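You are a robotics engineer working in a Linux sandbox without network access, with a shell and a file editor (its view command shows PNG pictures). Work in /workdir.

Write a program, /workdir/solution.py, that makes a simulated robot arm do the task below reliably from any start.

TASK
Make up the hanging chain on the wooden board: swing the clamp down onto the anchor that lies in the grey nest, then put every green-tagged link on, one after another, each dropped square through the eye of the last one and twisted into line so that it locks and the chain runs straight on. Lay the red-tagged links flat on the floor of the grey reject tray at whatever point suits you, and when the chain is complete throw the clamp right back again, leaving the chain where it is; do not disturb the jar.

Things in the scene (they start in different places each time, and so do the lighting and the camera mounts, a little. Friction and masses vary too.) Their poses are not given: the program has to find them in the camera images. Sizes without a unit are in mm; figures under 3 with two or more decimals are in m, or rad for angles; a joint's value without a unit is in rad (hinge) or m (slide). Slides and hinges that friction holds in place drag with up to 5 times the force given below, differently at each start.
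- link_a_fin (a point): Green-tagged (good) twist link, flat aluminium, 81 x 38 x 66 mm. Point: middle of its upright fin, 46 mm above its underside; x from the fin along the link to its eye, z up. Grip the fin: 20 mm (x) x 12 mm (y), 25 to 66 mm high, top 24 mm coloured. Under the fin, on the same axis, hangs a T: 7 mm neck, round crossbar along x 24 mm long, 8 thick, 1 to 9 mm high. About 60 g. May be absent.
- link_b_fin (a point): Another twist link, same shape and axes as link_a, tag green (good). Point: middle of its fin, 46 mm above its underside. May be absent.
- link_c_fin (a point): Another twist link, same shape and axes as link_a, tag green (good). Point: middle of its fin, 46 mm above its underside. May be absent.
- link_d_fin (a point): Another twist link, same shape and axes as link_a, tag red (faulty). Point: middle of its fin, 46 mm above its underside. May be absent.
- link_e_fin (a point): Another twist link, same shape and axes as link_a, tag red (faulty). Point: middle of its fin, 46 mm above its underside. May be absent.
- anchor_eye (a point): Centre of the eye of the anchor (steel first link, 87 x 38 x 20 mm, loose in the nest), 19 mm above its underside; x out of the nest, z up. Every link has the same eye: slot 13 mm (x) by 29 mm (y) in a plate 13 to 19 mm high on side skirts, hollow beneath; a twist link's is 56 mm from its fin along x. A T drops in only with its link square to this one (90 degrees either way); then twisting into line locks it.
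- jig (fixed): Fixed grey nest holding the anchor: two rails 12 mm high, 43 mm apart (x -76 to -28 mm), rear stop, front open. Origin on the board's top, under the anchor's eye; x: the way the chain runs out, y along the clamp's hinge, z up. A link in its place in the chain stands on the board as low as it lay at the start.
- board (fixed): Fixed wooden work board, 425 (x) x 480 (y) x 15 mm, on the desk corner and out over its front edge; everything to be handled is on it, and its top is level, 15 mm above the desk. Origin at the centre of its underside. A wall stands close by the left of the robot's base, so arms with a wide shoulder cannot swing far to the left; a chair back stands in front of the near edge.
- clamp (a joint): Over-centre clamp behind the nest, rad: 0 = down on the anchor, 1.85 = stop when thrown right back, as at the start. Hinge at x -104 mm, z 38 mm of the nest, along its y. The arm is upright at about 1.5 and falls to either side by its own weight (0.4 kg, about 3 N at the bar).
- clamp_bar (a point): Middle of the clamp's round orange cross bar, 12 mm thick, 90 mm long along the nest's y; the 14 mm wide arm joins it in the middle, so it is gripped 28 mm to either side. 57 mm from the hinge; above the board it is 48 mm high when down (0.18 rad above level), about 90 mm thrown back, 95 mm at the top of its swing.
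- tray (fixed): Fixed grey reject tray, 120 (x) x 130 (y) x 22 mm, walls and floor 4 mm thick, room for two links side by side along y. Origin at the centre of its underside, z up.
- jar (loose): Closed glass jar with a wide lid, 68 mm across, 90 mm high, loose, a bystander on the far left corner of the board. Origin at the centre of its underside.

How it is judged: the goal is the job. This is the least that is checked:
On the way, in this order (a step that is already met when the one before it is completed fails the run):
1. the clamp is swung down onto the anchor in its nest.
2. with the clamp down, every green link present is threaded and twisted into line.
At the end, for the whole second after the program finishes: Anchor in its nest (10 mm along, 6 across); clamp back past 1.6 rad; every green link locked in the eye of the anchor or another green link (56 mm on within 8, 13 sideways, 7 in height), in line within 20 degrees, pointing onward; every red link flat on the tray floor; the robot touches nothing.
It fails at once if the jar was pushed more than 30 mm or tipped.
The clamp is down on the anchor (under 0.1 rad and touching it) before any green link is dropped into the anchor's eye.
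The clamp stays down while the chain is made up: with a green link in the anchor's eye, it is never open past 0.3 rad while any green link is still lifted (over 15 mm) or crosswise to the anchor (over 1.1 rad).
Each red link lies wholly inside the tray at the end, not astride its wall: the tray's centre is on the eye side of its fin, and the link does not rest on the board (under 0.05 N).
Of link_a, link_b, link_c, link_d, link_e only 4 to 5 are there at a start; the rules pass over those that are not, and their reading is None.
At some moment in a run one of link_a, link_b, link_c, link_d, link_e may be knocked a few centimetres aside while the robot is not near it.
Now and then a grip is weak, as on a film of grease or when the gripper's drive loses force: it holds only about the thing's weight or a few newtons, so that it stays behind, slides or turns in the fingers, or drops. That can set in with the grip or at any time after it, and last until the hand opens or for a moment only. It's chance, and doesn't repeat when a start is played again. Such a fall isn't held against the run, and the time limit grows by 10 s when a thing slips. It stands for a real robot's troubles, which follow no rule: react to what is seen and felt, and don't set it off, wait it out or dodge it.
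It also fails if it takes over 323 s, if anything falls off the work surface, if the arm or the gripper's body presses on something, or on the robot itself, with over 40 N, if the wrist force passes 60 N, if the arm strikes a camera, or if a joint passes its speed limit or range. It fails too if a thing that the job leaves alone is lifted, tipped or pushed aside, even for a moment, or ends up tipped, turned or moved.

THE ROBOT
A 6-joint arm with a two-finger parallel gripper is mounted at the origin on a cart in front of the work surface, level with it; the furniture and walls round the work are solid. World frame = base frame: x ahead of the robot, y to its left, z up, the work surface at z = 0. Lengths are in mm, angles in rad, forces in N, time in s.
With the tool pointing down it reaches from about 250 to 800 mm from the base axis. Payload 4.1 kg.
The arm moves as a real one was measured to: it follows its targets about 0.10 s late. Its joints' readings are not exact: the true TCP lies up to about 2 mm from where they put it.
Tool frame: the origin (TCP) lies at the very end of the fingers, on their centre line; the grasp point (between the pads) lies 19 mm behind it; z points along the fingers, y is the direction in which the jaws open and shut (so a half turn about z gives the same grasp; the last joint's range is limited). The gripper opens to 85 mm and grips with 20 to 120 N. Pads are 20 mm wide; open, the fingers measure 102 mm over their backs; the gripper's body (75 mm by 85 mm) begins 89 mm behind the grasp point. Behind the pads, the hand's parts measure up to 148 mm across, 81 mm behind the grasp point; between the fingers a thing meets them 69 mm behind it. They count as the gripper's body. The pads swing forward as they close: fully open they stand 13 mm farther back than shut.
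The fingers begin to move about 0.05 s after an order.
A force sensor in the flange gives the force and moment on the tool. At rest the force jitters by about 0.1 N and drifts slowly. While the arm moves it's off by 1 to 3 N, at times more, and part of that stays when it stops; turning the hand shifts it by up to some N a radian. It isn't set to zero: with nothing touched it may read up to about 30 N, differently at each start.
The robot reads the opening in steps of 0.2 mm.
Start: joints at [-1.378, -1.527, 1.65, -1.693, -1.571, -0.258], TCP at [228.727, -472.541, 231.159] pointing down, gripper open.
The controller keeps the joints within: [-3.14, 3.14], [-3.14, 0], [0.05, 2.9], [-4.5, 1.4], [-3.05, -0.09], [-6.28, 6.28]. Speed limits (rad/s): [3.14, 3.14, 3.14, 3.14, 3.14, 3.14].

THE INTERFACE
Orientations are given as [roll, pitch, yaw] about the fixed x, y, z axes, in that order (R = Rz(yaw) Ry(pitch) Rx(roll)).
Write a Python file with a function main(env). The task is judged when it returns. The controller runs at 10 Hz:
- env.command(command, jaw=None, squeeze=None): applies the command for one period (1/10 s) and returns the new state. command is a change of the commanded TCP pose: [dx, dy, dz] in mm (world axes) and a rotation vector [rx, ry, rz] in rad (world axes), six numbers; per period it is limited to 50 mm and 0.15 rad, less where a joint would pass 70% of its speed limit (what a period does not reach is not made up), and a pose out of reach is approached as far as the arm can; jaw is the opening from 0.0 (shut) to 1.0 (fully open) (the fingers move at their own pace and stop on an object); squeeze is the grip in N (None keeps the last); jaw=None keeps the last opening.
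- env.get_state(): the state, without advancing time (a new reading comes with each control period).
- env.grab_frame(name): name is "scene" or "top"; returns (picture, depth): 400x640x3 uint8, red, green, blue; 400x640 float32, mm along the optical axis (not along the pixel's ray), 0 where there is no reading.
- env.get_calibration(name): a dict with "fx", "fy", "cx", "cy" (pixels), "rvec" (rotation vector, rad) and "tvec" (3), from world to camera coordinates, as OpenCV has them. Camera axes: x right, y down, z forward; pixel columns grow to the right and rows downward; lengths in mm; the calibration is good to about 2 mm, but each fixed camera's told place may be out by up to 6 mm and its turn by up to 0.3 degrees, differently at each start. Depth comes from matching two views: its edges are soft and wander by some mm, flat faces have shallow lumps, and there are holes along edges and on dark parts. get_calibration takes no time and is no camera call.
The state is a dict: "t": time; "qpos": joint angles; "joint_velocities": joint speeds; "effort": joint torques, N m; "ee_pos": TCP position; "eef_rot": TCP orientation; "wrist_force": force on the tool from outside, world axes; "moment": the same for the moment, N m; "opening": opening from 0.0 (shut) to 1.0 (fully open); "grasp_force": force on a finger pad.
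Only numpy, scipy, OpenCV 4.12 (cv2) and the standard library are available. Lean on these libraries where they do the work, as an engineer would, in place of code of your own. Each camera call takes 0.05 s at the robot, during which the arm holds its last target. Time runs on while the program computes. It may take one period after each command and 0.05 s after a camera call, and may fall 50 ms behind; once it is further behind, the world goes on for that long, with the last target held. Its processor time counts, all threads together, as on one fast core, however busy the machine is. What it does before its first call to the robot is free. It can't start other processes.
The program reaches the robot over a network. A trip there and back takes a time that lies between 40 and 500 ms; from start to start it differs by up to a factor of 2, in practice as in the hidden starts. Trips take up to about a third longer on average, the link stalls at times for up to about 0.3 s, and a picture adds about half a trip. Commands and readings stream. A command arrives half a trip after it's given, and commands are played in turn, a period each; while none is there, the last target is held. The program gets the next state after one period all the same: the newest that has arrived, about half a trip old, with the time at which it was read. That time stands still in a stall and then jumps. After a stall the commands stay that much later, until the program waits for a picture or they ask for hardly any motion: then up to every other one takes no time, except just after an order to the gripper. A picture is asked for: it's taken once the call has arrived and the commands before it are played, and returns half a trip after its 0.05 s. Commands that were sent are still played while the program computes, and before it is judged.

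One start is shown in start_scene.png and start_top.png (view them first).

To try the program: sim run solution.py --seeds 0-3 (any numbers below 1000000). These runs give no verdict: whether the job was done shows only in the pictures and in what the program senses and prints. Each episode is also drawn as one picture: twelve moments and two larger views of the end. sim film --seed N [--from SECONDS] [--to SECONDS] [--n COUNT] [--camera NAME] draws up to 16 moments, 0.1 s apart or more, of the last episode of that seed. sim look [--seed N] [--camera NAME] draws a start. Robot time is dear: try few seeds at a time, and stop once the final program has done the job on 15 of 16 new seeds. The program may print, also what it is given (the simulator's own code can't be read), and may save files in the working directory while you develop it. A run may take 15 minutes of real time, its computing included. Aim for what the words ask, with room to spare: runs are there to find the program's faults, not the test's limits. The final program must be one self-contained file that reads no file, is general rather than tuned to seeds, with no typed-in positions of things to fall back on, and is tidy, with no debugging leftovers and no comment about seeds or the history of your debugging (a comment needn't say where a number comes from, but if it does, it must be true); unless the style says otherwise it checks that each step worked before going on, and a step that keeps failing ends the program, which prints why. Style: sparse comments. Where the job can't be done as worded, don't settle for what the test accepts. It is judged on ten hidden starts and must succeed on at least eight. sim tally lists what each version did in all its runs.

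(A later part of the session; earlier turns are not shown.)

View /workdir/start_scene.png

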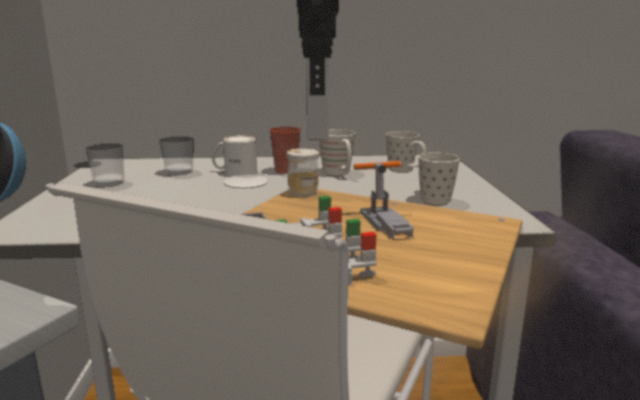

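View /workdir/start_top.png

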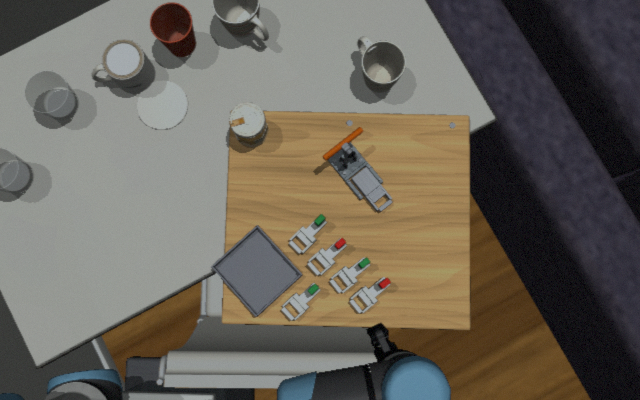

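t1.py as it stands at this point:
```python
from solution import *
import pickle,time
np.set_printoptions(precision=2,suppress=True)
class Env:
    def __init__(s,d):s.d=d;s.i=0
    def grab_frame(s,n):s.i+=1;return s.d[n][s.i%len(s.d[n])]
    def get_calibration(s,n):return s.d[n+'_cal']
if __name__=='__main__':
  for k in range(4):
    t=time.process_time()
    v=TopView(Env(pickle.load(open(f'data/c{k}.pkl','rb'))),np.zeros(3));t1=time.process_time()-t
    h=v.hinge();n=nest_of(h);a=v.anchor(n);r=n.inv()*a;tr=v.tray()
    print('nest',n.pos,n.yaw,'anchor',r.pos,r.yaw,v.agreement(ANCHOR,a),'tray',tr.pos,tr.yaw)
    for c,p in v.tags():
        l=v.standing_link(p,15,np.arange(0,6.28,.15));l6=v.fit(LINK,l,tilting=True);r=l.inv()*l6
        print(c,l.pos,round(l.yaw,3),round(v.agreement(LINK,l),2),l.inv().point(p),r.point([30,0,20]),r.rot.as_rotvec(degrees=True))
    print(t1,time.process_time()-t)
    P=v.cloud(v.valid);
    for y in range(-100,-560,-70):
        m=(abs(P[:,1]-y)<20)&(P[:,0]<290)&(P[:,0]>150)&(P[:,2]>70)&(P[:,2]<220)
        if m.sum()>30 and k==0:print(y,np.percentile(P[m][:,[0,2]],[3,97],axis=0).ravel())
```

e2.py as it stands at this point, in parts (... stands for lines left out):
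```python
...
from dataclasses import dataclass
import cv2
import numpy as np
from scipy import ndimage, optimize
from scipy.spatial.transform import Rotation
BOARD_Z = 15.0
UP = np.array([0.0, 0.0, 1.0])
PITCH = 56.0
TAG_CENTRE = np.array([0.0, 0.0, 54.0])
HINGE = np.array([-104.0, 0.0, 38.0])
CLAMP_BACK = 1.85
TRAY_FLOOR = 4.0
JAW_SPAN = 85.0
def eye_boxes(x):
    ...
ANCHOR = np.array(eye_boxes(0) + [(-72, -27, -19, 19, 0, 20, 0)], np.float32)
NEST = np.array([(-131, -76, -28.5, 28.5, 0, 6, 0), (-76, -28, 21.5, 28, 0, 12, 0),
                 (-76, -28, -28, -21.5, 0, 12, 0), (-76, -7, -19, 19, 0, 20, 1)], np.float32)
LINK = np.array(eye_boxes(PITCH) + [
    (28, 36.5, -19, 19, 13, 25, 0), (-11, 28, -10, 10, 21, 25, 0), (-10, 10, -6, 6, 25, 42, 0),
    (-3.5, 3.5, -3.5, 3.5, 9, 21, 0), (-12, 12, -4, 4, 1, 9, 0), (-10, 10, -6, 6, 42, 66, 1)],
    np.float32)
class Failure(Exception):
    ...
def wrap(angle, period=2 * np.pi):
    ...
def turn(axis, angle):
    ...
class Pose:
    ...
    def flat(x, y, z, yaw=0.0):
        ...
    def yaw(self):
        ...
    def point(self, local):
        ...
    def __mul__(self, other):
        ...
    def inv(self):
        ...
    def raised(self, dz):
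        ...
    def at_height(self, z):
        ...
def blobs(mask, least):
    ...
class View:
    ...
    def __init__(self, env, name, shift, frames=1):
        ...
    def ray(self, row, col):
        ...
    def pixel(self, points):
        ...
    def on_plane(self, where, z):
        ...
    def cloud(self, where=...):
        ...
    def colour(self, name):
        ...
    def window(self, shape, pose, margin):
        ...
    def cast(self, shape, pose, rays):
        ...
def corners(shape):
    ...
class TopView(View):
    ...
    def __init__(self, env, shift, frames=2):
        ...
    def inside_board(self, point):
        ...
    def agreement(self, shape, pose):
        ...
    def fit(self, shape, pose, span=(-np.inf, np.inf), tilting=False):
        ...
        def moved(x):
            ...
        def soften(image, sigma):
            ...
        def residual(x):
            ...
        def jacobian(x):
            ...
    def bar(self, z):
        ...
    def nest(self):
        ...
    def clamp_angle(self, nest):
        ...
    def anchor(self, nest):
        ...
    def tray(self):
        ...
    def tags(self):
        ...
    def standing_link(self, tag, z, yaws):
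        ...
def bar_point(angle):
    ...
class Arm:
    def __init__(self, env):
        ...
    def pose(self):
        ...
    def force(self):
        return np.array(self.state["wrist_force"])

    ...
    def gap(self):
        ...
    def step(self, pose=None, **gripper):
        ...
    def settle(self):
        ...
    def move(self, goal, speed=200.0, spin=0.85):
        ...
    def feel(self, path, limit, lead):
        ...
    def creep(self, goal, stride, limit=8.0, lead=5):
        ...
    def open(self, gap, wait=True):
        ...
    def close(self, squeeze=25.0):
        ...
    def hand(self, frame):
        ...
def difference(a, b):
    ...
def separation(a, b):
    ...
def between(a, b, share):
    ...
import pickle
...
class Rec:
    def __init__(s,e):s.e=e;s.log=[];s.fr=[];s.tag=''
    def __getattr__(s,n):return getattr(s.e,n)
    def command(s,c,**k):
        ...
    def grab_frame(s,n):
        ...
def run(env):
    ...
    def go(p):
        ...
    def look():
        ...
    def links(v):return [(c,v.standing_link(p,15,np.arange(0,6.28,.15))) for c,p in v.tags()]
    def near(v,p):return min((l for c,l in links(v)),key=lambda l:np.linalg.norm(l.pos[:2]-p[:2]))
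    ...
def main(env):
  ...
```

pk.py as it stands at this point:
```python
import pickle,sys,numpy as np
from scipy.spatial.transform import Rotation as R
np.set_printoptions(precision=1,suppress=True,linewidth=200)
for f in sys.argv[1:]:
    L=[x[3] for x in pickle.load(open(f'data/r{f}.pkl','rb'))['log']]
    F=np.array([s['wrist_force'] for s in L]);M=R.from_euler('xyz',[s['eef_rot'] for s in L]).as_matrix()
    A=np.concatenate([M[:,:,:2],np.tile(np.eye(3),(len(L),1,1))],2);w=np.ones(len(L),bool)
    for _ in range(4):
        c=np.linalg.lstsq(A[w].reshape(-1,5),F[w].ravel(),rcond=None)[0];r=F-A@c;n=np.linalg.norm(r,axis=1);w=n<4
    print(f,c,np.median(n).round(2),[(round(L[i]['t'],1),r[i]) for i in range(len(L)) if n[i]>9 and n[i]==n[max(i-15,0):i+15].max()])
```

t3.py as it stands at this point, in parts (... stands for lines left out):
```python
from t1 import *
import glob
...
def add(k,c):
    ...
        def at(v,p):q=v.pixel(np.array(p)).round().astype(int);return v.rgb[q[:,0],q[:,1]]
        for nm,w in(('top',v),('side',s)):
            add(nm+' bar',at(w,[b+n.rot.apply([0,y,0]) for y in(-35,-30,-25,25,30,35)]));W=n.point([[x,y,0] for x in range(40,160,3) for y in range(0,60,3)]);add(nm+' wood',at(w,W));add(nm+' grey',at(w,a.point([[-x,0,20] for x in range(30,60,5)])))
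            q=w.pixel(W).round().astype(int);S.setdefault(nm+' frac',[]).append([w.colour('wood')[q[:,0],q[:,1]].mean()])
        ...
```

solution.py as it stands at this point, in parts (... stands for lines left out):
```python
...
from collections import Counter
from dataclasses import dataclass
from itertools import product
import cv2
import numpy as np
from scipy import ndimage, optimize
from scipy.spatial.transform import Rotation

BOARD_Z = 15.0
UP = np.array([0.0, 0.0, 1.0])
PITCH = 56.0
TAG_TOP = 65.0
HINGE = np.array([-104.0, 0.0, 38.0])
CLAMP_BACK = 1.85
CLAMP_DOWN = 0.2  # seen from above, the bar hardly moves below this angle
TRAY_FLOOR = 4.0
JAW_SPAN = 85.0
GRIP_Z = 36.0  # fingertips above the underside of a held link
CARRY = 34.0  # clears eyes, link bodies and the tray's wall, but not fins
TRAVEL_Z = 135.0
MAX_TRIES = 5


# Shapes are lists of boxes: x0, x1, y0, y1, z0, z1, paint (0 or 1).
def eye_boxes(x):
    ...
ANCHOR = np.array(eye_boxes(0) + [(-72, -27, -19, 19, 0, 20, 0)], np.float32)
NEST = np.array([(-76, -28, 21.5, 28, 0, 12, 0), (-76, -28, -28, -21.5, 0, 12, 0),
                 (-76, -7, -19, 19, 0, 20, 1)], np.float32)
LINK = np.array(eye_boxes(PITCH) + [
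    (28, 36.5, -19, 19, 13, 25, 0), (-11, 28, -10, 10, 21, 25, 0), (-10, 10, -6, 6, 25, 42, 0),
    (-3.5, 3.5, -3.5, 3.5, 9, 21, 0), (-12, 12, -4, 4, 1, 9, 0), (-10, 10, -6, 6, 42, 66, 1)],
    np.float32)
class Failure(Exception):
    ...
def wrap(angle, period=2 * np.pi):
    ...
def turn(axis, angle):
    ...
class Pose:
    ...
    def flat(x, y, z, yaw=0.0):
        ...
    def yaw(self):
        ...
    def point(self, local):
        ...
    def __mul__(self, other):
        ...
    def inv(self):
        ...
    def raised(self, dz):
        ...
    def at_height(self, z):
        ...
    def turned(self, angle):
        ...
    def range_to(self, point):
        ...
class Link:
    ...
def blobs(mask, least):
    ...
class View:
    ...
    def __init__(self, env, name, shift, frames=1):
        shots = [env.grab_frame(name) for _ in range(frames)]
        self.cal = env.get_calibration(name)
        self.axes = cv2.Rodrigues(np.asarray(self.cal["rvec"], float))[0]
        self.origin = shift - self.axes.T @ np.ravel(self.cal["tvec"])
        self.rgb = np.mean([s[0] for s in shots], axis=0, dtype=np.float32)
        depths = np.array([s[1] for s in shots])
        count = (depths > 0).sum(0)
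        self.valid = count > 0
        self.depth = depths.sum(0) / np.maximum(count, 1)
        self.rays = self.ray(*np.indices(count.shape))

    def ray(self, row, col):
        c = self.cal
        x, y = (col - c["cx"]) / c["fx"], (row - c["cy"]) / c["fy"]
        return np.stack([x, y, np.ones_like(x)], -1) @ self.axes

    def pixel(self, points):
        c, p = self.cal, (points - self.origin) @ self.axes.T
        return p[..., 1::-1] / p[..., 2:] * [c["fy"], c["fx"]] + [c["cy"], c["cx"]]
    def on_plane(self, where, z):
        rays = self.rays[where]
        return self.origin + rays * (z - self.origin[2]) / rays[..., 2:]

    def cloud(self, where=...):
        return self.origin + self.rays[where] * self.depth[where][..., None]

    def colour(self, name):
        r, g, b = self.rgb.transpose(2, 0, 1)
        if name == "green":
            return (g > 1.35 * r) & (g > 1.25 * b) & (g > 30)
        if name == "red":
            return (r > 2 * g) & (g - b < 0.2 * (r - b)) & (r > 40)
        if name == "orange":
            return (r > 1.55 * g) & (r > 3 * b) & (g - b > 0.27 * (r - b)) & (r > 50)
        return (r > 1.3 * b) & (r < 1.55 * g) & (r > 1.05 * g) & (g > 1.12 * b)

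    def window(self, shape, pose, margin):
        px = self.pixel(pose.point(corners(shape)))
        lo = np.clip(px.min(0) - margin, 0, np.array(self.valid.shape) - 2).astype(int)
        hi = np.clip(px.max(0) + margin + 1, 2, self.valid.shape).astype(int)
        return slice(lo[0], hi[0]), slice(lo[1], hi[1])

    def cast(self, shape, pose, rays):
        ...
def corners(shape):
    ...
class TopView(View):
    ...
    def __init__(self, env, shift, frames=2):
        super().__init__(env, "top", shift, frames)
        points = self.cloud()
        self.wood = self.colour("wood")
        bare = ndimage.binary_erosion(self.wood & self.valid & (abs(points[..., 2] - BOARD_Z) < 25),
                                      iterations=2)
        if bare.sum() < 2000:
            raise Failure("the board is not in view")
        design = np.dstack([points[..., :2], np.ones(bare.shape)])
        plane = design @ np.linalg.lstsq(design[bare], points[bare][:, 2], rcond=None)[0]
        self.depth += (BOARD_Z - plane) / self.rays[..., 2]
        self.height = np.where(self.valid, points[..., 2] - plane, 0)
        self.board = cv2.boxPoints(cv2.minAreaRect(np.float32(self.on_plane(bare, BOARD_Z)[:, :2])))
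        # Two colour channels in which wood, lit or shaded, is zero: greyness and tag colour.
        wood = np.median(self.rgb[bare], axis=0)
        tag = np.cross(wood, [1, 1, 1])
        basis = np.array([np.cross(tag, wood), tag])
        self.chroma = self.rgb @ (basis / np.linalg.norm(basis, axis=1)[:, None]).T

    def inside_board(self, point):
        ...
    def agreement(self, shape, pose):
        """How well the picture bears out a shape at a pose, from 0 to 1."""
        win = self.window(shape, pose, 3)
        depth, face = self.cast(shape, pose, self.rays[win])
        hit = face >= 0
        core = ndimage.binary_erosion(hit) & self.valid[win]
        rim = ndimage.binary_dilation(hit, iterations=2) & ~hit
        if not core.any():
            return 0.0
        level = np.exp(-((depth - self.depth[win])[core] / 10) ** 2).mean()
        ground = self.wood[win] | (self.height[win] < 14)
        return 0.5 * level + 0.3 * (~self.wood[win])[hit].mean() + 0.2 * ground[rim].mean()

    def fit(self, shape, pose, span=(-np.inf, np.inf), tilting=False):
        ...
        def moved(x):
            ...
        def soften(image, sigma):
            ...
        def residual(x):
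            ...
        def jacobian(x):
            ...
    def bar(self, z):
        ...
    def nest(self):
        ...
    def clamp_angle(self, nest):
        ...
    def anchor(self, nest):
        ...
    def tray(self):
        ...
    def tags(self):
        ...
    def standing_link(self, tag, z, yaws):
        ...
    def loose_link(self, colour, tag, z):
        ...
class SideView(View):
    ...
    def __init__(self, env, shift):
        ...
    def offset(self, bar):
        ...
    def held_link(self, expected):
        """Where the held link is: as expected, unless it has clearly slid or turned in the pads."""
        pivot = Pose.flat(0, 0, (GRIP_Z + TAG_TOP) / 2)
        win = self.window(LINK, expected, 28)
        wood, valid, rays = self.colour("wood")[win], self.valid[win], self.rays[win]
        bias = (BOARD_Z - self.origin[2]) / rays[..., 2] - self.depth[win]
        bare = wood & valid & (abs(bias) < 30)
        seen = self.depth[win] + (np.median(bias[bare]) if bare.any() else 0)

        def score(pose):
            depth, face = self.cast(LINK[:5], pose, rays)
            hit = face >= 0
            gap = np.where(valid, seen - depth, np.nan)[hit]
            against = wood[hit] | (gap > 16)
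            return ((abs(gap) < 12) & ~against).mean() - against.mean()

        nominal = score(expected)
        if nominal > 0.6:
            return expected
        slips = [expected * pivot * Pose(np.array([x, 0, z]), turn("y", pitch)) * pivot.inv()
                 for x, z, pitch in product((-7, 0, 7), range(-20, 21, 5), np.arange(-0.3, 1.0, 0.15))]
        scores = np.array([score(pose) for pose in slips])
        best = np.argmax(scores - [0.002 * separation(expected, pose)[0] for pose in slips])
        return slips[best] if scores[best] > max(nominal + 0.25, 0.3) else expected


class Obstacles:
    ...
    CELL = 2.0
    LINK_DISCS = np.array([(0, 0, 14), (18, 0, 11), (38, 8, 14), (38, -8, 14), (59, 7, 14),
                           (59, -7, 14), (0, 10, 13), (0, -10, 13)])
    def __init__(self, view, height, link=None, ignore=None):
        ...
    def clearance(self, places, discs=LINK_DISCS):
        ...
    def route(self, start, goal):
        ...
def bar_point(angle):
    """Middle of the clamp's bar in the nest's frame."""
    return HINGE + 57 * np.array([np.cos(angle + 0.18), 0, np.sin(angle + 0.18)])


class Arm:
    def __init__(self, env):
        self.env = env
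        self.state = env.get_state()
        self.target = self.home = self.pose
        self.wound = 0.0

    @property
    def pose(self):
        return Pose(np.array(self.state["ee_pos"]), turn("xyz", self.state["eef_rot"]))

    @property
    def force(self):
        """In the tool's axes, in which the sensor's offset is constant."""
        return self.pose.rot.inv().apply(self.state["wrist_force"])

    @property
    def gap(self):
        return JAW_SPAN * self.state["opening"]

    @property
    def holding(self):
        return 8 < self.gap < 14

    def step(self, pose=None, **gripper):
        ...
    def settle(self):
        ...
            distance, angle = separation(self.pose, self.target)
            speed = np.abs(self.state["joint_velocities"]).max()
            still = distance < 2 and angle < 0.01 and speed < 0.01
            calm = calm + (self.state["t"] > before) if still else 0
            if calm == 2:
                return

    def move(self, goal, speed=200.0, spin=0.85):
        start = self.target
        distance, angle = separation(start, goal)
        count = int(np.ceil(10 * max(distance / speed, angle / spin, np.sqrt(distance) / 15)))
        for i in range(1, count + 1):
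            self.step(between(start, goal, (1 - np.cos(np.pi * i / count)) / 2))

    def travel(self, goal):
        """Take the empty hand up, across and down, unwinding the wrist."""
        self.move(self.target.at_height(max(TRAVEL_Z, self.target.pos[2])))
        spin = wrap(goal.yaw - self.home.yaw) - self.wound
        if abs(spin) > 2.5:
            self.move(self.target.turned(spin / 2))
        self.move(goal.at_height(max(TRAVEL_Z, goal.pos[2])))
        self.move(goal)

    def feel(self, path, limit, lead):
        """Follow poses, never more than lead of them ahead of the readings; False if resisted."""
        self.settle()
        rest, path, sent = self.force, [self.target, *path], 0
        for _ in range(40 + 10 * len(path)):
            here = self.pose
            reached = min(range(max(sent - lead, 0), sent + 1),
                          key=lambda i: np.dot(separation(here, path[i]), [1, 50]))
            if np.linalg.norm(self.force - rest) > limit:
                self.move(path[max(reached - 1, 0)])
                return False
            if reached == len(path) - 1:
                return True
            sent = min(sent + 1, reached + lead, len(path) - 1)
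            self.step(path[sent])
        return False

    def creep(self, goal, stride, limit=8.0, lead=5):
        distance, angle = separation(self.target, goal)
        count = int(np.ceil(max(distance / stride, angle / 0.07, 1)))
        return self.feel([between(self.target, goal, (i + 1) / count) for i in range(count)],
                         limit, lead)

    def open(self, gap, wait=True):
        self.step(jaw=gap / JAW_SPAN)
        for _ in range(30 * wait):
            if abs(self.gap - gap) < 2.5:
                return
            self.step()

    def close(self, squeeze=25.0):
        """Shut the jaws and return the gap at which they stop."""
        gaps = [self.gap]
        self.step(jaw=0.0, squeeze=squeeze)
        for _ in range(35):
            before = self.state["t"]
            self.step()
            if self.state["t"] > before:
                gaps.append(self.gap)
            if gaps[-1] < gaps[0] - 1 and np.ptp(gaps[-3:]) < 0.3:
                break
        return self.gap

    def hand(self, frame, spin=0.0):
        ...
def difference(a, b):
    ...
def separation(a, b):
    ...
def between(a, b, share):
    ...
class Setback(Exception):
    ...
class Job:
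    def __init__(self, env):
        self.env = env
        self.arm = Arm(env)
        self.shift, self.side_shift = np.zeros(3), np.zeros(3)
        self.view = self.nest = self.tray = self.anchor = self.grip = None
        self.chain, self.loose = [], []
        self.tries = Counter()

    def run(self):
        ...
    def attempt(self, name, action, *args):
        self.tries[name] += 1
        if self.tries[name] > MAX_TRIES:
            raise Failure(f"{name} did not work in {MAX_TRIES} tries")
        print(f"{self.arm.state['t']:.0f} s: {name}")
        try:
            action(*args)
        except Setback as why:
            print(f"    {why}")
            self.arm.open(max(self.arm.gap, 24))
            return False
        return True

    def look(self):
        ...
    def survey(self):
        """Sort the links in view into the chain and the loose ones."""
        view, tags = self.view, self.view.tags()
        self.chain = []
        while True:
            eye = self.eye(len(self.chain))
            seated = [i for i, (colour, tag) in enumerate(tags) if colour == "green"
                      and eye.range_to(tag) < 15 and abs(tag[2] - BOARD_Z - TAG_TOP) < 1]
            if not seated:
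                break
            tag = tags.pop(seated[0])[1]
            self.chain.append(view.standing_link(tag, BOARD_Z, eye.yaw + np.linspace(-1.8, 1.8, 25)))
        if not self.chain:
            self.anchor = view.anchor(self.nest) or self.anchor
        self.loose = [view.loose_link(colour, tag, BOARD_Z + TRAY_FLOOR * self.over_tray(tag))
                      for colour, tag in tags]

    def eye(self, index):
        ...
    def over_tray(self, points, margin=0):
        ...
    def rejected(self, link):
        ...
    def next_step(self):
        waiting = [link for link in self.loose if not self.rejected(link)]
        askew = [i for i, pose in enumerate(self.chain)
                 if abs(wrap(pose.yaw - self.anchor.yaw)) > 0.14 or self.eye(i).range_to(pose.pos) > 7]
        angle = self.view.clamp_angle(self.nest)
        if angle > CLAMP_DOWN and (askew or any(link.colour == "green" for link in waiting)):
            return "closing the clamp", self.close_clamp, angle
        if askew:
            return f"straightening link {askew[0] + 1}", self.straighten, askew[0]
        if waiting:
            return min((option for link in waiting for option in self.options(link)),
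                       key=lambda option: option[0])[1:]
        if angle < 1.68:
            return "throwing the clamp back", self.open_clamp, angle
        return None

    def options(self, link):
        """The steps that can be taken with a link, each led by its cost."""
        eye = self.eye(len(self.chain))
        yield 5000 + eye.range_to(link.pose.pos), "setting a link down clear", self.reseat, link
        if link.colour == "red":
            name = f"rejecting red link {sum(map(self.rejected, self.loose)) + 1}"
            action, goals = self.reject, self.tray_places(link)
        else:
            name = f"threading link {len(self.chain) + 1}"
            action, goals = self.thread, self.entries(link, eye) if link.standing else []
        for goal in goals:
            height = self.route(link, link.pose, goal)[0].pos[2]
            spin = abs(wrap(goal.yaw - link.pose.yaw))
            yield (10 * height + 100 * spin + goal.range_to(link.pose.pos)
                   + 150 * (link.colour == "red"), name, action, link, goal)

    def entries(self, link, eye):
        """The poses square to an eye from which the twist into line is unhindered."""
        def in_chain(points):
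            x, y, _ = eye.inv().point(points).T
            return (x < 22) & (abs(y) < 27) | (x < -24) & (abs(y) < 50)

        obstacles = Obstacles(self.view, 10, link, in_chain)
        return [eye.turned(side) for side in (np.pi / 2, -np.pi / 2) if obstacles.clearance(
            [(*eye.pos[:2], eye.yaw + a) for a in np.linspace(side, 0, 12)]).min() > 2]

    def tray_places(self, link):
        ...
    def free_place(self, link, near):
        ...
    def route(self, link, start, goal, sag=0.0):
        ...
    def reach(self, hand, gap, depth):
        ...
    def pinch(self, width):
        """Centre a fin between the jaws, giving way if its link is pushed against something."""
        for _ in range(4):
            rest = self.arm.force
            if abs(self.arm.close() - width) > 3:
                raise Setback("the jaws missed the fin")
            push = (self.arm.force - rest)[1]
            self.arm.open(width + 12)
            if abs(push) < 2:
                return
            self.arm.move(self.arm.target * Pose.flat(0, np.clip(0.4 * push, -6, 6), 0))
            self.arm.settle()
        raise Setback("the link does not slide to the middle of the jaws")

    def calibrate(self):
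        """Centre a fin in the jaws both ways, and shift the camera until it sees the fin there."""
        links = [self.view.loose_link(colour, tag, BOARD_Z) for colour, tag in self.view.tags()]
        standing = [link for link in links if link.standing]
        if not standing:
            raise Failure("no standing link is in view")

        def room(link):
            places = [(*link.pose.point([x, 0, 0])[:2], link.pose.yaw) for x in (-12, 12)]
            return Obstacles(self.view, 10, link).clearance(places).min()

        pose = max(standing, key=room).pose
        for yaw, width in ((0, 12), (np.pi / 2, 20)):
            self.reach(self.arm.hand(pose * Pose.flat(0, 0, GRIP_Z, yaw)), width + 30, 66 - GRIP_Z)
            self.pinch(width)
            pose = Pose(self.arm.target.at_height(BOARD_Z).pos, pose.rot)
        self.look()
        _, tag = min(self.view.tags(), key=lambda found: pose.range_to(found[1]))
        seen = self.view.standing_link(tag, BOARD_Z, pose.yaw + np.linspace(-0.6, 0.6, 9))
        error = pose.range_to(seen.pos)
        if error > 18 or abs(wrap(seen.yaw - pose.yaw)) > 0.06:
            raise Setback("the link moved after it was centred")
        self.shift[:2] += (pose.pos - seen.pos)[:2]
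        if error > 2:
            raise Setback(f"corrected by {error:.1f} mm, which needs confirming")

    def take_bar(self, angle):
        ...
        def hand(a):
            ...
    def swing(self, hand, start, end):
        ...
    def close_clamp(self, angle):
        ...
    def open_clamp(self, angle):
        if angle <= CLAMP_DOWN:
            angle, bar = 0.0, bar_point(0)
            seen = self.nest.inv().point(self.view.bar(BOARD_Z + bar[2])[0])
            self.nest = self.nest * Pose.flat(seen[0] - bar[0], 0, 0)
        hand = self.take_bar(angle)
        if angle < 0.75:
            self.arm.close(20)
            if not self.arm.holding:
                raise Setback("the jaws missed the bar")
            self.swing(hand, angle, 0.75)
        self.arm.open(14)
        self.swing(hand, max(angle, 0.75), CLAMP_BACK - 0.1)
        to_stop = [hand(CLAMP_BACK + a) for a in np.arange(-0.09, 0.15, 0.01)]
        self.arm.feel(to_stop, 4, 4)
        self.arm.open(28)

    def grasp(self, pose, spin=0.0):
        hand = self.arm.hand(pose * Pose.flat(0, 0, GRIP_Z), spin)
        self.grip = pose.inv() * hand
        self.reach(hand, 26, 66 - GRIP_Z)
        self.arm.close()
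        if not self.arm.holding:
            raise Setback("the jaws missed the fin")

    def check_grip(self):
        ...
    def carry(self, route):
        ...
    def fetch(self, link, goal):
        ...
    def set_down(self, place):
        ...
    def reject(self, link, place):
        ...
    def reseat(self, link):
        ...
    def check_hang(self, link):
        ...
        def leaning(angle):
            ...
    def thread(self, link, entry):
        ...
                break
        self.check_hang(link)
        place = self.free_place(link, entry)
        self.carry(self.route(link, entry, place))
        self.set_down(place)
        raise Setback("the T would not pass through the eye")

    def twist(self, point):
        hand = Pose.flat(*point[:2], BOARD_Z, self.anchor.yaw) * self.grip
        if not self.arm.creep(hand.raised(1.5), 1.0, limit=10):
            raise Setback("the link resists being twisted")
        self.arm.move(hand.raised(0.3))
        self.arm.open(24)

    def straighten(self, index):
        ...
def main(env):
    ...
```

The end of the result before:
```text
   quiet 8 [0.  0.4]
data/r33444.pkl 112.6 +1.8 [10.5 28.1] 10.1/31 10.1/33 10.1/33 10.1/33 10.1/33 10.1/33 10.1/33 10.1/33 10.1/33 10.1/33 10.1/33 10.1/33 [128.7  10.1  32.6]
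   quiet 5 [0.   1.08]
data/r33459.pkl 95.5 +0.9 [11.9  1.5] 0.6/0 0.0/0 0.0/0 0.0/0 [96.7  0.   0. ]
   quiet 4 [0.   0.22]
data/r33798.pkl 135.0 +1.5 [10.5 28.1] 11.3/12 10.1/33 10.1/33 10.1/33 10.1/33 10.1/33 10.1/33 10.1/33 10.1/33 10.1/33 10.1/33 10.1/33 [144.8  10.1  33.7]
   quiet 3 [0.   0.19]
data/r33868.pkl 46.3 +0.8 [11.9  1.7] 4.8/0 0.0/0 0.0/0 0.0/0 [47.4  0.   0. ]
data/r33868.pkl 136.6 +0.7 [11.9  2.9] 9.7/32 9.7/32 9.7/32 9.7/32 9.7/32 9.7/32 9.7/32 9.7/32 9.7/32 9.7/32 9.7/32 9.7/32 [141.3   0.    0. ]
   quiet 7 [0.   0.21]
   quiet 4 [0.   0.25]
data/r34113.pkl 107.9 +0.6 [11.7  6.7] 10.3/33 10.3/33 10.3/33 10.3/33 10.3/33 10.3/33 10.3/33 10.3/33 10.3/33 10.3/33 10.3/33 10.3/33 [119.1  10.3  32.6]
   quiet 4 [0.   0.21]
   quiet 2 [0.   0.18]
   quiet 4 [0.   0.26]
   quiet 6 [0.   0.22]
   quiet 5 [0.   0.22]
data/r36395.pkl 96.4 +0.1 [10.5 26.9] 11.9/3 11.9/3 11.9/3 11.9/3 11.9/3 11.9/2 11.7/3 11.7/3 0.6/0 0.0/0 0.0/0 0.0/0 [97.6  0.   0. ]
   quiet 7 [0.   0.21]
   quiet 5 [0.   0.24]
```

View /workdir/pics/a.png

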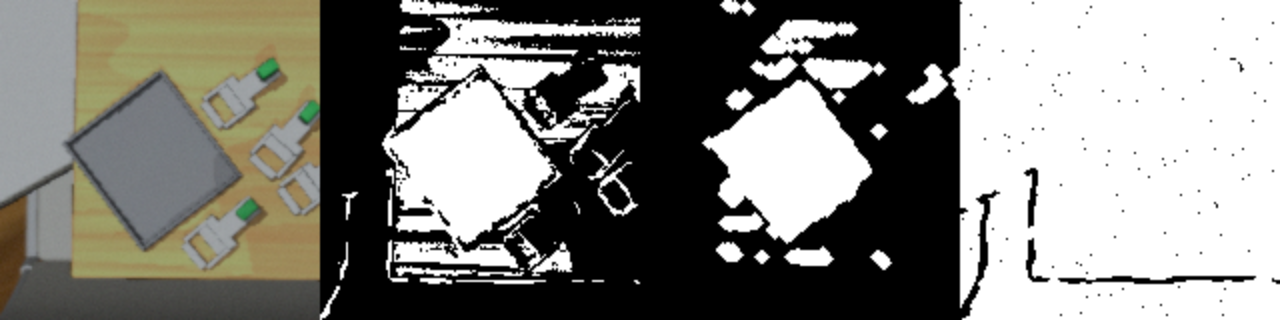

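```bash
cd /workdir; python3 - <<'E'
s=open('solution.py').read()
def R(a,b):
    global s
    assert s.count(a)==1,a
    s=s.replace(a,b)
def B(a,b,new):
    global s
    i=s.index(a);j=s.index(b,i);s=s[:i]+new+s[j:]
# colours
R('''        self.rays = self.ray(*np.indices(count.shape))
''','''        self.rays = self.ray(*np.indices(count.shape))
        r, g, b = self.rgb.transpose(2, 0, 1)
        self.wood = (r > 1.28 * b) & (g > 1.14 * b) & (r > 0.85 * g) & (r < 1.6 * g)
        level = self.valid & (abs(self.cloud()[..., 2] - BOARD_Z) < 25)
        patches = blobs(ndimage.binary_erosion(self.wood & level), 1500)
        if not patches:
            raise Failure(f"the {name} camera does not see the board")
        self.bare = np.any(patches, axis=0)
        self.wood_rgb = np.median(self.rgb[self.bare], axis=0)
''')
B('        if name == "orange":','    def window','''        wr, wg, wb = self.wood_rgb
        return (r / wr > 1.15 * g / wg) & (r / wr > 1.55 * b / wb) & (g - b > 0.27 * (r - b)) & (r > 40)

''')
R('''    def colour(self, name):
''','''    def colour(self, name):
        """Mask of what is green, red or orange."""
''')
B('        points = self.cloud()\n        self.wood = self.colour','        design =','        points, bare = self.cloud(), self.bare\n')
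R('''        wood = np.median(self.rgb[bare], axis=0)
        tag = np.cross(wood, [1, 1, 1])
        basis = np.array([np.cross(tag, wood), tag])''','''        tag = np.cross(self.wood_rgb, [1, 1, 1])
        basis = np.array([np.cross(tag, self.wood_rgb), tag])''')
R('self.colour("wood")[win]','self.wood[win]')
# arm
R('''        """In the tool's axes, in which the sensor's offset is constant."""
        return self.pose.rot.inv().apply(self.state["wrist_force"])''','''        return np.array(self.state["wrist_force"])''')
R('''    def holding(self):
        return 8 < self.gap < 14
''','''    def pad_force(self):
        return self.state["grasp_force"]

    def holds(self, width):
        return abs(self.gap - width) < 3.5
''')
B('    def move(self','    def travel','''    def move(self, goal, speed=200.0, alarm=None):
        """Move smoothly at a mean speed in mm/s; False if the alarm cut it short."""
        start = self.target
        distance, angle = separation(start, goal)
        count = int(np.ceil(10 * max(distance / speed, angle / 0.85, np.sqrt(distance) / 15)))
        for i in range(1, count + 1):
            self.step(between(start, goal, (1 - np.cos(np.pi * i / count)) / 2))
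            if alarm and alarm():
                return False
        return True

''')
R('''        rest, path, sent = self.force, [self.target, *path], 0
        for _ in range(40 + 10 * len(path)):
            here = self.pose
''','''        rest, here, path, sent = self.force, self.pose, [self.target, *path], 0
        for _ in range(40 + 10 * len(path)):
            turned, here = separation(here, self.pose)[1], self.pose
            if turned > 0.01:  # part of the sensor's offset turns with the hand
                rest += np.clip(self.force - rest, -20 * turned, 20 * turned)
''')
R('''            if abs(self.arm.close() - width) > 3:
                raise Setback("the jaws missed the fin")
            push = (self.arm.force - rest)[1]
''','''            self.arm.close()
            if not self.arm.holds(width):
                raise Setback("the jaws missed the fin")
            push = self.arm.target.rot.inv().apply(self.arm.force - rest)[1]
''')
R('''    def close(self, squeeze=25.0):
        """Shut the jaws and return the gap at which they stop."""
''','''    def close(self):
''');R("squeeze=squeeze","squeeze=SQUEEZE");R("                break\n        return self.gap\n","                return\n");R("self.arm.close(20)\n            if not self.arm.holding:","self.arm.close()\n            if not self.arm.holds(12):")
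R("JAW_SPAN = 85.0\n","JAW_SPAN = 85.0\nSQUEEZE = 20.0\n")
# job
R("self.anchor = self.grip = None","self.anchor = self.clamp = None\n        self.grip = self.width = None")
R("self.arm.open(max(self.arm.gap, 24))","self.arm.open(self.arm.gap + 12 * (self.arm.pad_force > 0.5))")
R("        if not self.chain:\n","        self.clamp = view.clamp_angle(self.nest)\n        if not self.chain:\n")
R('''        angle = self.view.clamp_angle(self.nest)
        if angle > CLAMP_DOWN''','''        if self.clamp > CLAMP_DOWN''');R("self.close_clamp, angle","self.close_clamp, self.clamp");R("if angle < 1.68","if self.clamp < 1.72");R("self.open_clamp, angle","self.open_clamp, self.clamp")
B("    def options(self","    def entries",'''    def options(self, link):
        """The steps that can be taken with a link, each led by its cost."""
        eye = self.eye(len(self.chain))
        cost = 2000 * (self.finger_plan(link.pose)[0] < 2)
        yield cost + 5000 + eye.range_to(link.pose.pos), "setting a link down clear", self.reseat, link
        if link.colour == "red":
            name = f"rejecting red link {sum(map(self.rejected, self.loose)) + 1}"
            action, goals = self.put, self.tray_places(link)
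        else:
            name = f"threading link {len(self.chain) + 1}"
            action, goals = self.thread, self.entries(link, eye) if link.standing else []
            cost += self.nest.inv().point(link.pose.pos)[0]
        for goal in goals:
            height = self.route(link, link.pose, goal)[0].pos[2]
            spin = abs(wrap(goal.yaw - link.pose.yaw))
            yield cost + 10 * height + 100 * spin + goal.range_to(link.pose.pos), name, action, link, goal

''')
B("    def grasp(self","    def twist(self",'''    def finger_plan(self, pose):
        """Room, yaw, fin width, gap and sideways offset of a grasp that clears other fins and the bar."""
        outline = np.array(list(product((-10, -5, 0, 5, 10), (-6, 0, 6), (45, 66))))
        others = [other for other in self.chain + [link.pose for link in self.loose] if other is not pose]
        bar = self.nest.point(bar_point(self.clamp) + list(product((-6, 6), range(-45, 46, 5), [0])))
        points = np.concatenate([bar] + [other.point(outline) for other in others])
        plans = []
        for (yaw, width), (slack, offset) in product(FIN_FACES, ((14, 0), (14, 5), (14, -5), (4, 0))):
            x, y, z = (pose * Pose.flat(0, 0, GRIP_Z, yaw)).inv().point(points).T
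            outside = np.maximum([abs(x) - 11, abs(y - offset) - (width + slack) / 2 - 9, -z], 0)
            plans.append((np.linalg.norm(outside, axis=0).min(), yaw, width, width + slack, offset))
        return max(plans, key=lambda plan: min(plan[0], 3))

    def grasp(self, pose, spin=0.0):
        _, yaw, self.width, gap, offset = self.finger_plan(pose)
        hand = self.arm.hand(pose * Pose.flat(0, 0, GRIP_Z, yaw), spin)
        self.grip = pose.inv() * hand
        aside = (pose.rot * turn("z", yaw)).apply([0, offset, 0])
        self.reach(Pose(hand.pos + aside, hand.rot), gap, 66 - GRIP_Z)
        for _ in range(2):
            self.arm.close()
            if not self.arm.holds(self.width):
                raise Setback("the jaws missed the fin")
            if self.arm.pad_force > 0.7 * SQUEEZE:
                return
            print("    the grip feels weak")
            self.release()
        raise Setback("the jaws do not grip firmly")

    def release(self):
        self.arm.open(self.width + 12)

    def held_pose(self):
        if not self.arm.holds(self.width):
            raise Setback("the link slipped out of the fingers")
        return self.arm.target * self.grip.inv()

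    def carry(self, route, alarm=None):
        """Lift the link and take it along a route; False if the alarm went off."""
        lifted = self.arm.target.at_height(max(route[0].pos[2] + GRIP_Z, self.arm.target.pos[2]))
        for hand, speed in [(lifted, 50)] + [(pose * self.grip, 75) for pose in route]:
            if not self.arm.move(hand, speed, alarm):
                return False
        self.arm.settle()
        return not (alarm and alarm())

    def fetch(self, link, goal):
        """Bring a link over a goal; a change in the pads' force tells that it has shifted."""
        if link.pose.rot.apply(UP)[2] < 0.7:
            raise Failure(f"a {link.colour} link has fallen over")
        route = self.route(link, link.pose, goal, 0 if link.standing else 20)
        self.grasp(link.pose, wrap(goal.yaw - link.pose.yaw))
        firm = self.arm.pad_force
        if self.carry(route, lambda: abs(self.arm.pad_force - firm) > 0.8):
            return
        self.arm.settle()
        here = self.held_pose()
        if link.standing and here.range_to(link.pose.pos) < 8:
            self.set_down(link.pose)
        elif link.colour == "red" and here.range_to(goal.pos) < 12:
            self.set_down(goal)
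        else:
            self.lay_aside(link, SideView(self.env, self.side_shift).held_link(here))
        raise Setback("the link was felt to slip in the fingers")

    def set_down(self, place):
        """Lower the link; if it meets early, it hangs nose down, and the hand draws back to lay it."""
        hand = place * self.grip
        self.arm.creep(hand.at_height(self.arm.target.pos[2]), 1.3)
        if not self.arm.creep(hand.raised(0.5), 1.3, limit=4):
            left = self.arm.target.pos[2] - hand.pos[2]
            self.arm.creep(place * Pose.flat(-min(left, 12), 0, 1) * self.grip, 0.7, limit=12)
        self.release()

    def put(self, link, place):
        self.fetch(link, place)
        self.set_down(place)

    def reseat(self, link):
        self.put(link, self.free_place(link, link.pose))

    def lay_aside(self, link, seen):
        """Lay the held link, which hangs as seen, on the board to be taken afresh."""
        here = self.held_pose()
        slip = here.inv() * seen
        sag = max(-slip.point(corners(LINK))[:, 2].min(), 15)
        pads, nose = (TAG_TOP + GRIP_Z) / 2 * UP, Pose.flat(PITCH + 8.5, 0, 0)
        place = self.free_place(link, here)
        leans = [place * nose * Pose(np.zeros(3), turn("y", pitch)) * nose.inv()
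                 for pitch in np.arange(slip.rot.as_rotvec()[1], 0.1, -0.2)]
        path = [Pose(lean.point(slip.inv().point(pads)) - pads, place.rot) for lean in leans]
        self.carry(self.route(link, here, (path + [place])[0], sag),
                   lambda: not self.arm.holds(self.width))
        self.held_pose()
        if all(self.arm.creep(pose * self.grip, 1.3, limit=12) for pose in path):
            self.set_down(place)

    def check_hang(self, link):
        here = self.held_pose()
        seen = SideView(self.env, self.side_shift).held_link(here)
        if seen is not here:
            self.lay_aside(link, seen)
            raise Setback("the link was seen to have slipped in the fingers")

    def thread(self, link, entry):
        self.fetch(link, entry)
        self.arm.creep((entry * self.grip).raised(CARRY), 3.0)
        for x, y in ((0, 0), (2.5, 0), (-2.5, 0), (0, 2.5), (0, -2.5)):
            hand = entry * Pose.flat(x, y, 0) * self.grip
            self.check_hang(link)
            self.arm.move(hand.raised(25), 40)
            if self.arm.creep(hand.raised(1.5), 0.7, limit=5):
                self.check_hang(link)
                self.twist(hand.pos)
                return
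            left = self.arm.target.pos[2] - hand.pos[2]
            self.arm.move(hand.raised(CARRY), 60)
            self.arm.settle()
            if left < 12:
                break
        self.lay_aside(link, self.held_pose())
        raise Setback("the T would not go down through the eye")

''')
R('''        self.arm.move(hand.raised(0.3))
        self.arm.open(24)''','''        self.arm.move(hand.raised(0.3))
        self.release()''')
R("in ((0, 12), (np.pi / 2, 20)):","in FIN_FACES:")
R("TAG_TOP = 65.0\n","TAG_TOP = 65.0\nFIN_FACES = (0.0, 12), (np.pi / 2, 20)  # yaw of the hand, and the fin's width between the jaws\n")
R('''        count = int(np.ceil(max(distance / stride, angle / 0.07, 1)))
        return self.feel([between(self.target, goal, (i + 1) / count) for i in range(count)],
                         limit, lead)''','''        count = int(np.ceil(max(distance / stride, angle / 0.07) - 1e-6))
        path = [between(self.target, goal, (i + 1) / count) for i in range(count)]
        return not path or self.feel(path, limit, lead)''')
open('solution.py','w').write(s)
E
sed -i "s/w.colour('wood')/w.wood/" t3.py; python3 t3.py | grep -E "Fail|Err|misc|frac"
cat > rp.py <<'E'
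from t1 import *
import sys
for f in sys.argv[1:]:
    d=pickle.load(open(f'data/r{f}.pkl','rb'));j=None;print(f)
    for _,n,fr,st in d['fr']:
        if n!='top':continue
        e=Env(dict(top=[(fr[0],fr[1].astype('f4'))],top_cal=d['top_cal']));e.get_state=lambda:st
        v=TopView(e,d['shift'])
        if not j:j=Job(e);j.nest=v.nest();j.tray=v.tray();j.anchor=v.anchor(j.nest)
        if st['t']<50:continue
        j.view=v;j.survey();s=j.next_step()
        if s and len(s)==4:print(' ',round(st['t']),s[0],j.nest.inv().point(s[2].pose.pos),'spin %.1f'%wrap(s[3].yaw-s[2].pose.yaw),j.route(s[2],s[2].pose,s[3])[0].pos[2],np.array(j.finger_plan(s[2].pose)),[j.nest.inv().point(l.pose.pos)[:2].round() for l in j.loose if not j.rejected(l)])
E
python3 rp.py 34195 34870 36395 36196
```

```text
top frac [1.] [1.]
side frac [1.] [1.]
misc [  4.     1.     0.81   0.88   1.69   1.36  -0.92  -1.77  -2.5  197.17
34195
  58 threading link 1 [  66.37 -103.15    0.  ] spin 0.1 49.0 [31.81  0.   12.   26.    0.  ] [array([ -39., -115.]), array([  66., -103.]), array([ 127., -104.]), array([ -14., -127.])]
  81 rejecting red link 1 [ 126.7  -104.31    0.  ] spin 0.0 49.0 [112.23   0.    12.    26.     0.  ] [array([ -39., -115.]), array([ 127., -104.]), array([ -14., -127.])]
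  99 rejecting red link 2 [ -14.39 -126.72    0.  ] spin -0.1 91.0 [ 4.77  1.57 20.   34.    0.  ] [array([ -39., -115.]), array([ -14., -127.])]
  108 rejecting red link 2 [ -14.39 -126.72    0.  ] spin -0.1 91.0 [ 4.73  1.57 20.   34.    0.  ] [array([ -39., -115.]), array([ -14., -127.])]
  116 rejecting red link 2 [ -14.52 -126.73    0.  ] spin -0.1 91.0 [ 4.62  1.57 20.   34.    0.  ] [array([ -39., -115.]), array([ -15., -127.])]
  125 rejecting red link 2 [ -14.44 -126.74    0.  ] spin -0.1 91.0 [ 4.63  1.57 20.   34.    0.  ] [array([ -39., -115.]), array([ -14., -127.])]
  134 rejecting red link 2 [ -14.4  -126.73    0.  ] spin -0.1 91.0 [ 4.74  1.57 20.   34.    0.  ] [array([ -39., -115.]), array([ -14., -127.])]
  143 rejecting red link 2 [ -14.52 -126.73    0.  ] spin -0.1 91.0 [ 4.62  1.57 20.   34.    0.  ] [array([ -39., -115.]), array([ -15., -127.])]
34870
  57 rejecting red link 1 [126.85 -90.01   0.  ] spin 0.0 49.0 [23.68  0.   12.   26.    0.  ] [array([ -46., -117.]), array([  75., -102.]), array([ -19., -104.]), array([127., -90.])]
  81 rejecting red link 1 [126.86 -90.     0.  ] spin 0.0 49.0 [115.83   0.    12.    26.     0.  ] [array([ -46., -117.]), array([ -19., -104.]), array([127., -90.])]
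  98 threading link 2 [ -45.7  -117.16    0.  ] spin -0.1 91.0 [ 4.35  0.   12.   26.   -5.  ] [array([ -46., -117.]), array([ -19., -104.])]
  125 threading link 3 [ -18.84 -103.88    0.  ] spin -0.4 49.0 [52.06  0.   12.   26.    0.  ] [array([ -19., -104.])]
36395
  62 rejecting red link 1 [  55.24 -201.85    0.  ] spin -0.0 49.0 [74.29  0.   12.   26.    0.  ] [array([ -47., -115.]), array([128., -98.]), array([ -14., -103.]), array([  72., -104.]), array([  55., -202.])]
  88 rejecting red link 1 [  55.27 -201.85    0.  ] spin -0.0 49.0 [74.1  0.  12.  26.   0. ] [array([ -47., -115.]), array([ -14., -103.]), array([  72., -104.]), array([  55., -202.])]
  101 rejecting red link 1 [  55.63 -201.94    0.  ] spin -0.0 49.0 [74.4  0.  12.  26.   0. ] [array([ -47., -115.]), array([ -14., -103.]), array([  72., -104.]), array([  56., -202.])]
  120 rejecting red link 2 [  72.01 -104.45    0.  ] spin -0.1 49.0 [54.33  0.   12.   26.    0.  ] [array([ -47., -115.]), array([ -14., -103.]), array([  72., -104.])]
  161 rejecting red link 2 [  71.89 -104.24    0.  ] spin -0.1 49.0 [77.08  0.   12.   26.    0.  ] [array([ -47., -115.]), array([  72., -104.])]
  203 rejecting red link 2 [  72.01 -104.45    0.  ] spin -0.1 49.0 [74.4  0.  12.  26.   0. ] [array([  72., -104.])]
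36196
  65 threading link 1 [  83.22 -104.75    0.  ] spin -0.2 49.0 [27.18  0.   12.   26.    0.  ] [array([  83., -105.]), array([  -9., -125.]), array([  56., -207.]), array([139., -95.]), array([  23., -114.])]
  92 threading link 2 [  56.13 -207.05    0.  ] spin -0.0 49.0 [72.59  0.   12.   26.    0.  ] [array([  -9., -125.]), array([  56., -207.]), array([139., -95.]), array([  23., -114.])]
  119 threading link 3 [  -9.38 -125.05    0.  ] spin 0.1 49.0 [ 4.11  0.   12.   26.    0.  ] [array([  -9., -125.]), array([139., -95.]), array([  23., -114.])]
  138 rejecting red link 2 [  23.41 -113.95    0.  ] spin -0.2 91.0 [ 3.93  0.   12.   26.    0.  ] [array([  -9., -125.]), array([  23., -114.])]
  167 rejecting red link 2 [  23.35 -114.01    0.  ] spin -0.2 49.0 [74.34  0.   12.   26.    0.  ] [array([  23., -114.])]
```

```bash
cd /workdir; cat > inj1.py <<'E'
FIN=FIN_FACES;_fp=Job.finger_plan;_en=Job.entries
def fp(s,p):
    r=_fp(s,p)
    return (r[0],np.pi/2,20,34,0) if len(s.chain)!=1 else r
Job.finger_plan=fp
Job.entries=lambda s,l,e:_en(s,l,e)[:1] if len(s.chain)>=1 else _en(s,l,e)
E
cat > inj2.py <<'E'
_f=Job.fetch;N=Counter()
def ff(s,l,g):
    N[l.colour]+=1;k=N[l.colour];rng=np.random.default_rng(int(abs(g.pos[0])*100))
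    _f(s,l,g)
    if l.standing and (l.colour,k) in(('green',1),('red',1),('green',4)):
        d=[rng.uniform(-35,-20),rng.uniform(-15,15),0] if l.colour=='red' else [*rng.uniform(-14,14,2),0]
        s.arm.move(Pose(s.arm.target.pos+g.rot.apply(d),s.arm.target.rot));s.arm.settle();s.release();raise Setback('INJECTED DROP %s'%np.array(d))
Job.fetch=ff
E
cat solution.py dbg.py inj1.py > i1.py; cat solution.py dbg.py inj2.py > i2.py; sim run i1.py --seeds 12; sim run i2.py --seeds 8,13,14,15
```

```text
seed 12: stopped at 72.32 s: the program stopped with an error, or used up its computing time (72.32 s, 4.45 s of it while the program computed)
  peaks (forces smoothed over 0.04 s; joint_speed as a share of its limit): {'wrist_N': 2.89, 'joint_speed': 0.52}
  printed:
    Traceback (most recent call last):
      File "/workdir/i1.py", line 973, in main
        try:_main(env)
            ~~~~~^^^^^
      File "/workdir/i1.py", line 939, in main
        Job(env).run()
        ~~~~~~~~~~~~^^
      File "/workdir/i1.py", line 580, in run
        self.attempt(*step)
        ~~~~~~~~~~~~^^^^^^^
      File "/workdir/i1.py", line 589, in attempt
        action(*args)
        ~~~~~~^^^^^^^
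      File "/workdir/i1.py", line 877, in put
        self.fetch(link, place)
        ~~~~~~~~~~^^^^^^^^^^^^^
      File "/workdir/i1.py", line 855, in fetch
        if self.carry(route, lambda: abs(self.arm.pad_force - firm) > 0.8):
           ~~~~~~~~~~^^^^^^^^^^^^^^^^^^^^^^^^^^^^^^^^^^^^^^^^^^^^^^^^^^^^^
    TypeError: cc() takes 2 positional arguments but 3 were given
    0 s: calibrating the camera
        corrected by 4.6 mm, which needs confirming
    22 s: calibrating the camera
          shift [-0.5 -4.5  0. ] [ 0.1 -0.6 -0.4] anchor [ 1.4 -1.6  0. ]
          clamp 1.67 chain loose g0.83 g0.87 g0.86 r0.86 r0.87
    43 s: closing the clamp
          clamp -0.10 chain loose g0.84 g0.87 g0.87 r0.87 r0.87
    61 s: rejecting red link 1
        the grip feels weak
    data/r36395.pkl
seed 12 drawn, picture: /workdir/pics/film_66_12.png
1 run
seed 8: stopped at 67.01 s: the program stopped with an error, or used up its computing time (67.01 s, 3.83 s of it while the program computed)
  peaks (forces smoothed over 0.04 s; joint_speed as a share of its limit): {'wrist_N': 5.74, 'joint_speed': 0.51}
  printed:
    Traceback (most recent call last):
      File "/workdir/i2.py", line 973, in main
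        try:_main(env)
            ~~~~~^^^^^
      File "/workdir/i2.py", line 939, in main
        Job(env).run()
        ~~~~~~~~~~~~^^
      File "/workdir/i2.py", line 580, in run
        self.attempt(*step)
        ~~~~~~~~~~~~^^^^^^^
      File "/workdir/i2.py", line 589, in attempt
        action(*args)
        ~~~~~~^^^^^^^
      File "/workdir/i2.py", line 907, in thread
        self.fetch(link, entry)
        ~~~~~~~~~~^^^^^^^^^^^^^
      File "/workdir/i2.py", line 980, in ff
        _f(s,l,g)
        ~~^^^^^^^
      File "/workdir/i2.py", line 855, in fetch
        if self.carry(route, lambda: abs(self.arm.pad_force - firm) > 0.8):
           ~~~~~~~~~~^^^^^^^^^^^^^^^^^^^^^^^^^^^^^^^^^^^^^^^^^^^^^^^^^^^^^
    TypeError: cc() takes 2 positional arguments but 3 were given
    0 s: calibrating the camera
        corrected by 2.1 mm, which needs confirming
    22 s: calibrating the camera
          shift [0.5 2.2 0. ] [-1.2  0.  -3.3] anchor [ 4.3 -0.7  0. ]
          clamp 1.84 chain loose g0.86 g0.87 r0.88 r0.86
    41 s: closing the clamp
          clamp -0.06 chain loose g0.88 g0.87 r0.88 r0.87
    59 s: threading link 1
    data/r34195.pkl
seed 13: stopped at 68.27 s: the program stopped with an error, or used up its computing time (68.27 s, 4.54 s of it while the program computed)
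  peaks (forces smoothed over 0.04 s; joint_speed as a share of its limit): {'wrist_N': 5.63, 'joint_speed': 0.5}
  printed:
    Traceback (most recent call last):
      File "/workdir/i2.py", line 973, in main
        try:_main(env)
            ~~~~~^^^^^
      File "/workdir/i2.py", line 939, in main
        Job(env).run()
        ~~~~~~~~~~~~^^
      File "/workdir/i2.py", line 580, in run
        self.attempt(*step)
        ~~~~~~~~~~~~^^^^^^^
      File "/workdir/i2.py", line 589, in attempt
        action(*args)
        ~~~~~~^^^^^^^
      File "/workdir/i2.py", line 877, in put
        self.fetch(link, place)
        ~~~~~~~~~~^^^^^^^^^^^^^
      File "/workdir/i2.py", line 980, in ff
        _f(s,l,g)
        ~~^^^^^^^
      File "/workdir/i2.py", line 855, in fetch
        if self.carry(route, lambda: abs(self.arm.pad_force - firm) > 0.8):
           ~~~~~~~~~~^^^^^^^^^^^^^^^^^^^^^^^^^^^^^^^^^^^^^^^^^^^^^^^^^^^^^
    TypeError: cc() takes 2 positional arguments but 3 were given
    0 s: calibrating the camera
        corrected by 5.0 mm, which needs confirming
    22 s: calibrating the camera
          shift [-4.7 -1.6  0. ] [-0.3 -1.1 -2.1] anchor [0.2 0.3 0. ]
          clamp 1.67 chain loose g0.87 g0.87 g0.86 r0.89 r0.88
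    42 s: closing the clamp
          clamp -0.08 chain loose g0.87 g0.86 g0.88 r0.89 r0.87
    59 s: rejecting red link 1
    data/r32781.pkl
seed 14: stopped at 65.18 s: the program stopped with an error, or used up its computing time (65.18 s, 4.43 s of it while the program computed)
  peaks (forces smoothed over 0.04 s; joint_speed as a share of its limit): {'wrist_N': 4.33, 'joint_speed': 0.47}
  printed:
    Traceback (most recent call last):
      File "/workdir/i2.py", line 973, in main
        try:_main(env)
            ~~~~~^^^^^
      File "/workdir/i2.py", line 939, in main
        Job(env).run()
        ~~~~~~~~~~~~^^
      File "/workdir/i2.py", line 580, in run
        self.attempt(*step)
        ~~~~~~~~~~~~^^^^^^^
      File "/workdir/i2.py", line 589, in attempt
        action(*args)
        ~~~~~~^^^^^^^
      File "/workdir/i2.py", line 877, in put
        self.fetch(link, place)
        ~~~~~~~~~~^^^^^^^^^^^^^
      File "/workdir/i2.py", line 980, in ff
        _f(s,l,g)
        ~~^^^^^^^
      File "/workdir/i2.py", line 855, in fetch
        if self.carry(route, lambda: abs(self.arm.pad_force - firm) > 0.8):
           ~~~~~~~~~~^^^^^^^^^^^^^^^^^^^^^^^^^^^^^^^^^^^^^^^^^^^^^^^^^^^^^
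    TypeError: cc() takes 2 positional arguments but 3 were given
    0 s: calibrating the camera
        corrected by 5.7 mm, which needs confirming
    20 s: calibrating the camera
          shift [ 0.7 -5.8  0. ] [ 1.1 -4.3 -2.9] anchor [ 2.8 -0.8  0. ]
          clamp 1.70 chain loose g0.86 g0.86 g0.88 r0.89 r0.87
    40 s: closing the clamp
          clamp -0.04 chain loose g0.87 g0.88 g0.88 r0.88 r0.88
    56 s: rejecting red link 1
    data/r32848.pkl
seed 15: stopped at 71.13 s: the program stopped with an error, or used up its computing time (71.13 s, 3.82 s of it while the program computed)
  peaks (forces smoothed over 0.04 s; joint_speed as a share of its limit): {'wrist_N': 4.49, 'joint_speed': 0.52}
  printed:
    Traceback (most recent call last):
      File "/workdir/i2.py", line 973, in main
        try:_main(env)
            ~~~~~^^^^^
      File "/workdir/i2.py", line 939, in main
        Job(env).run()
        ~~~~~~~~~~~~^^
      File "/workdir/i2.py", line 580, in run
        self.attempt(*step)
        ~~~~~~~~~~~~^^^^^^^
      File "/workdir/i2.py", line 589, in attempt
        action(*args)
        ~~~~~~^^^^^^^
      File "/workdir/i2.py", line 877, in put
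        self.fetch(link, place)
        ~~~~~~~~~~^^^^^^^^^^^^^
      File "/workdir/i2.py", line 980, in ff
        _f(s,l,g)
        ~~^^^^^^^
      File "/workdir/i2.py", line 855, in fetch
        if self.carry(route, lambda: abs(self.arm.pad_force - firm) > 0.8):
           ~~~~~~~~~~^^^^^^^^^^^^^^^^^^^^^^^^^^^^^^^^^^^^^^^^^^^^^^^^^^^^^
    TypeError: cc() takes 2 positional arguments but 3 were given
    0 s: calibrating the camera
        corrected by 3.1 mm, which needs confirming
    22 s: calibrating the camera
          shift [-0.1 -3.1  0. ] [-1.5  4.2  1. ] anchor [ 2.8 -1.6  0. ]
          clamp 1.66 chain loose g0.88 g0.88 g0.81 r0.88
    44 s: closing the clamp
          clamp -0.07 chain loose g0.86 g0.87 g0.83 r0.90
    62 s: rejecting red link 1
    data/r33448.pkl
seed 8 drawn, picture: /workdir/pics/film_70_8.png
seed 13 drawn, picture: /workdir/pics/film_70_13.png
seed 14 drawn, picture: /workdir/pics/film_70_14.png
seed 15 drawn, picture: /workdir/pics/film_70_15.png
4 run
```

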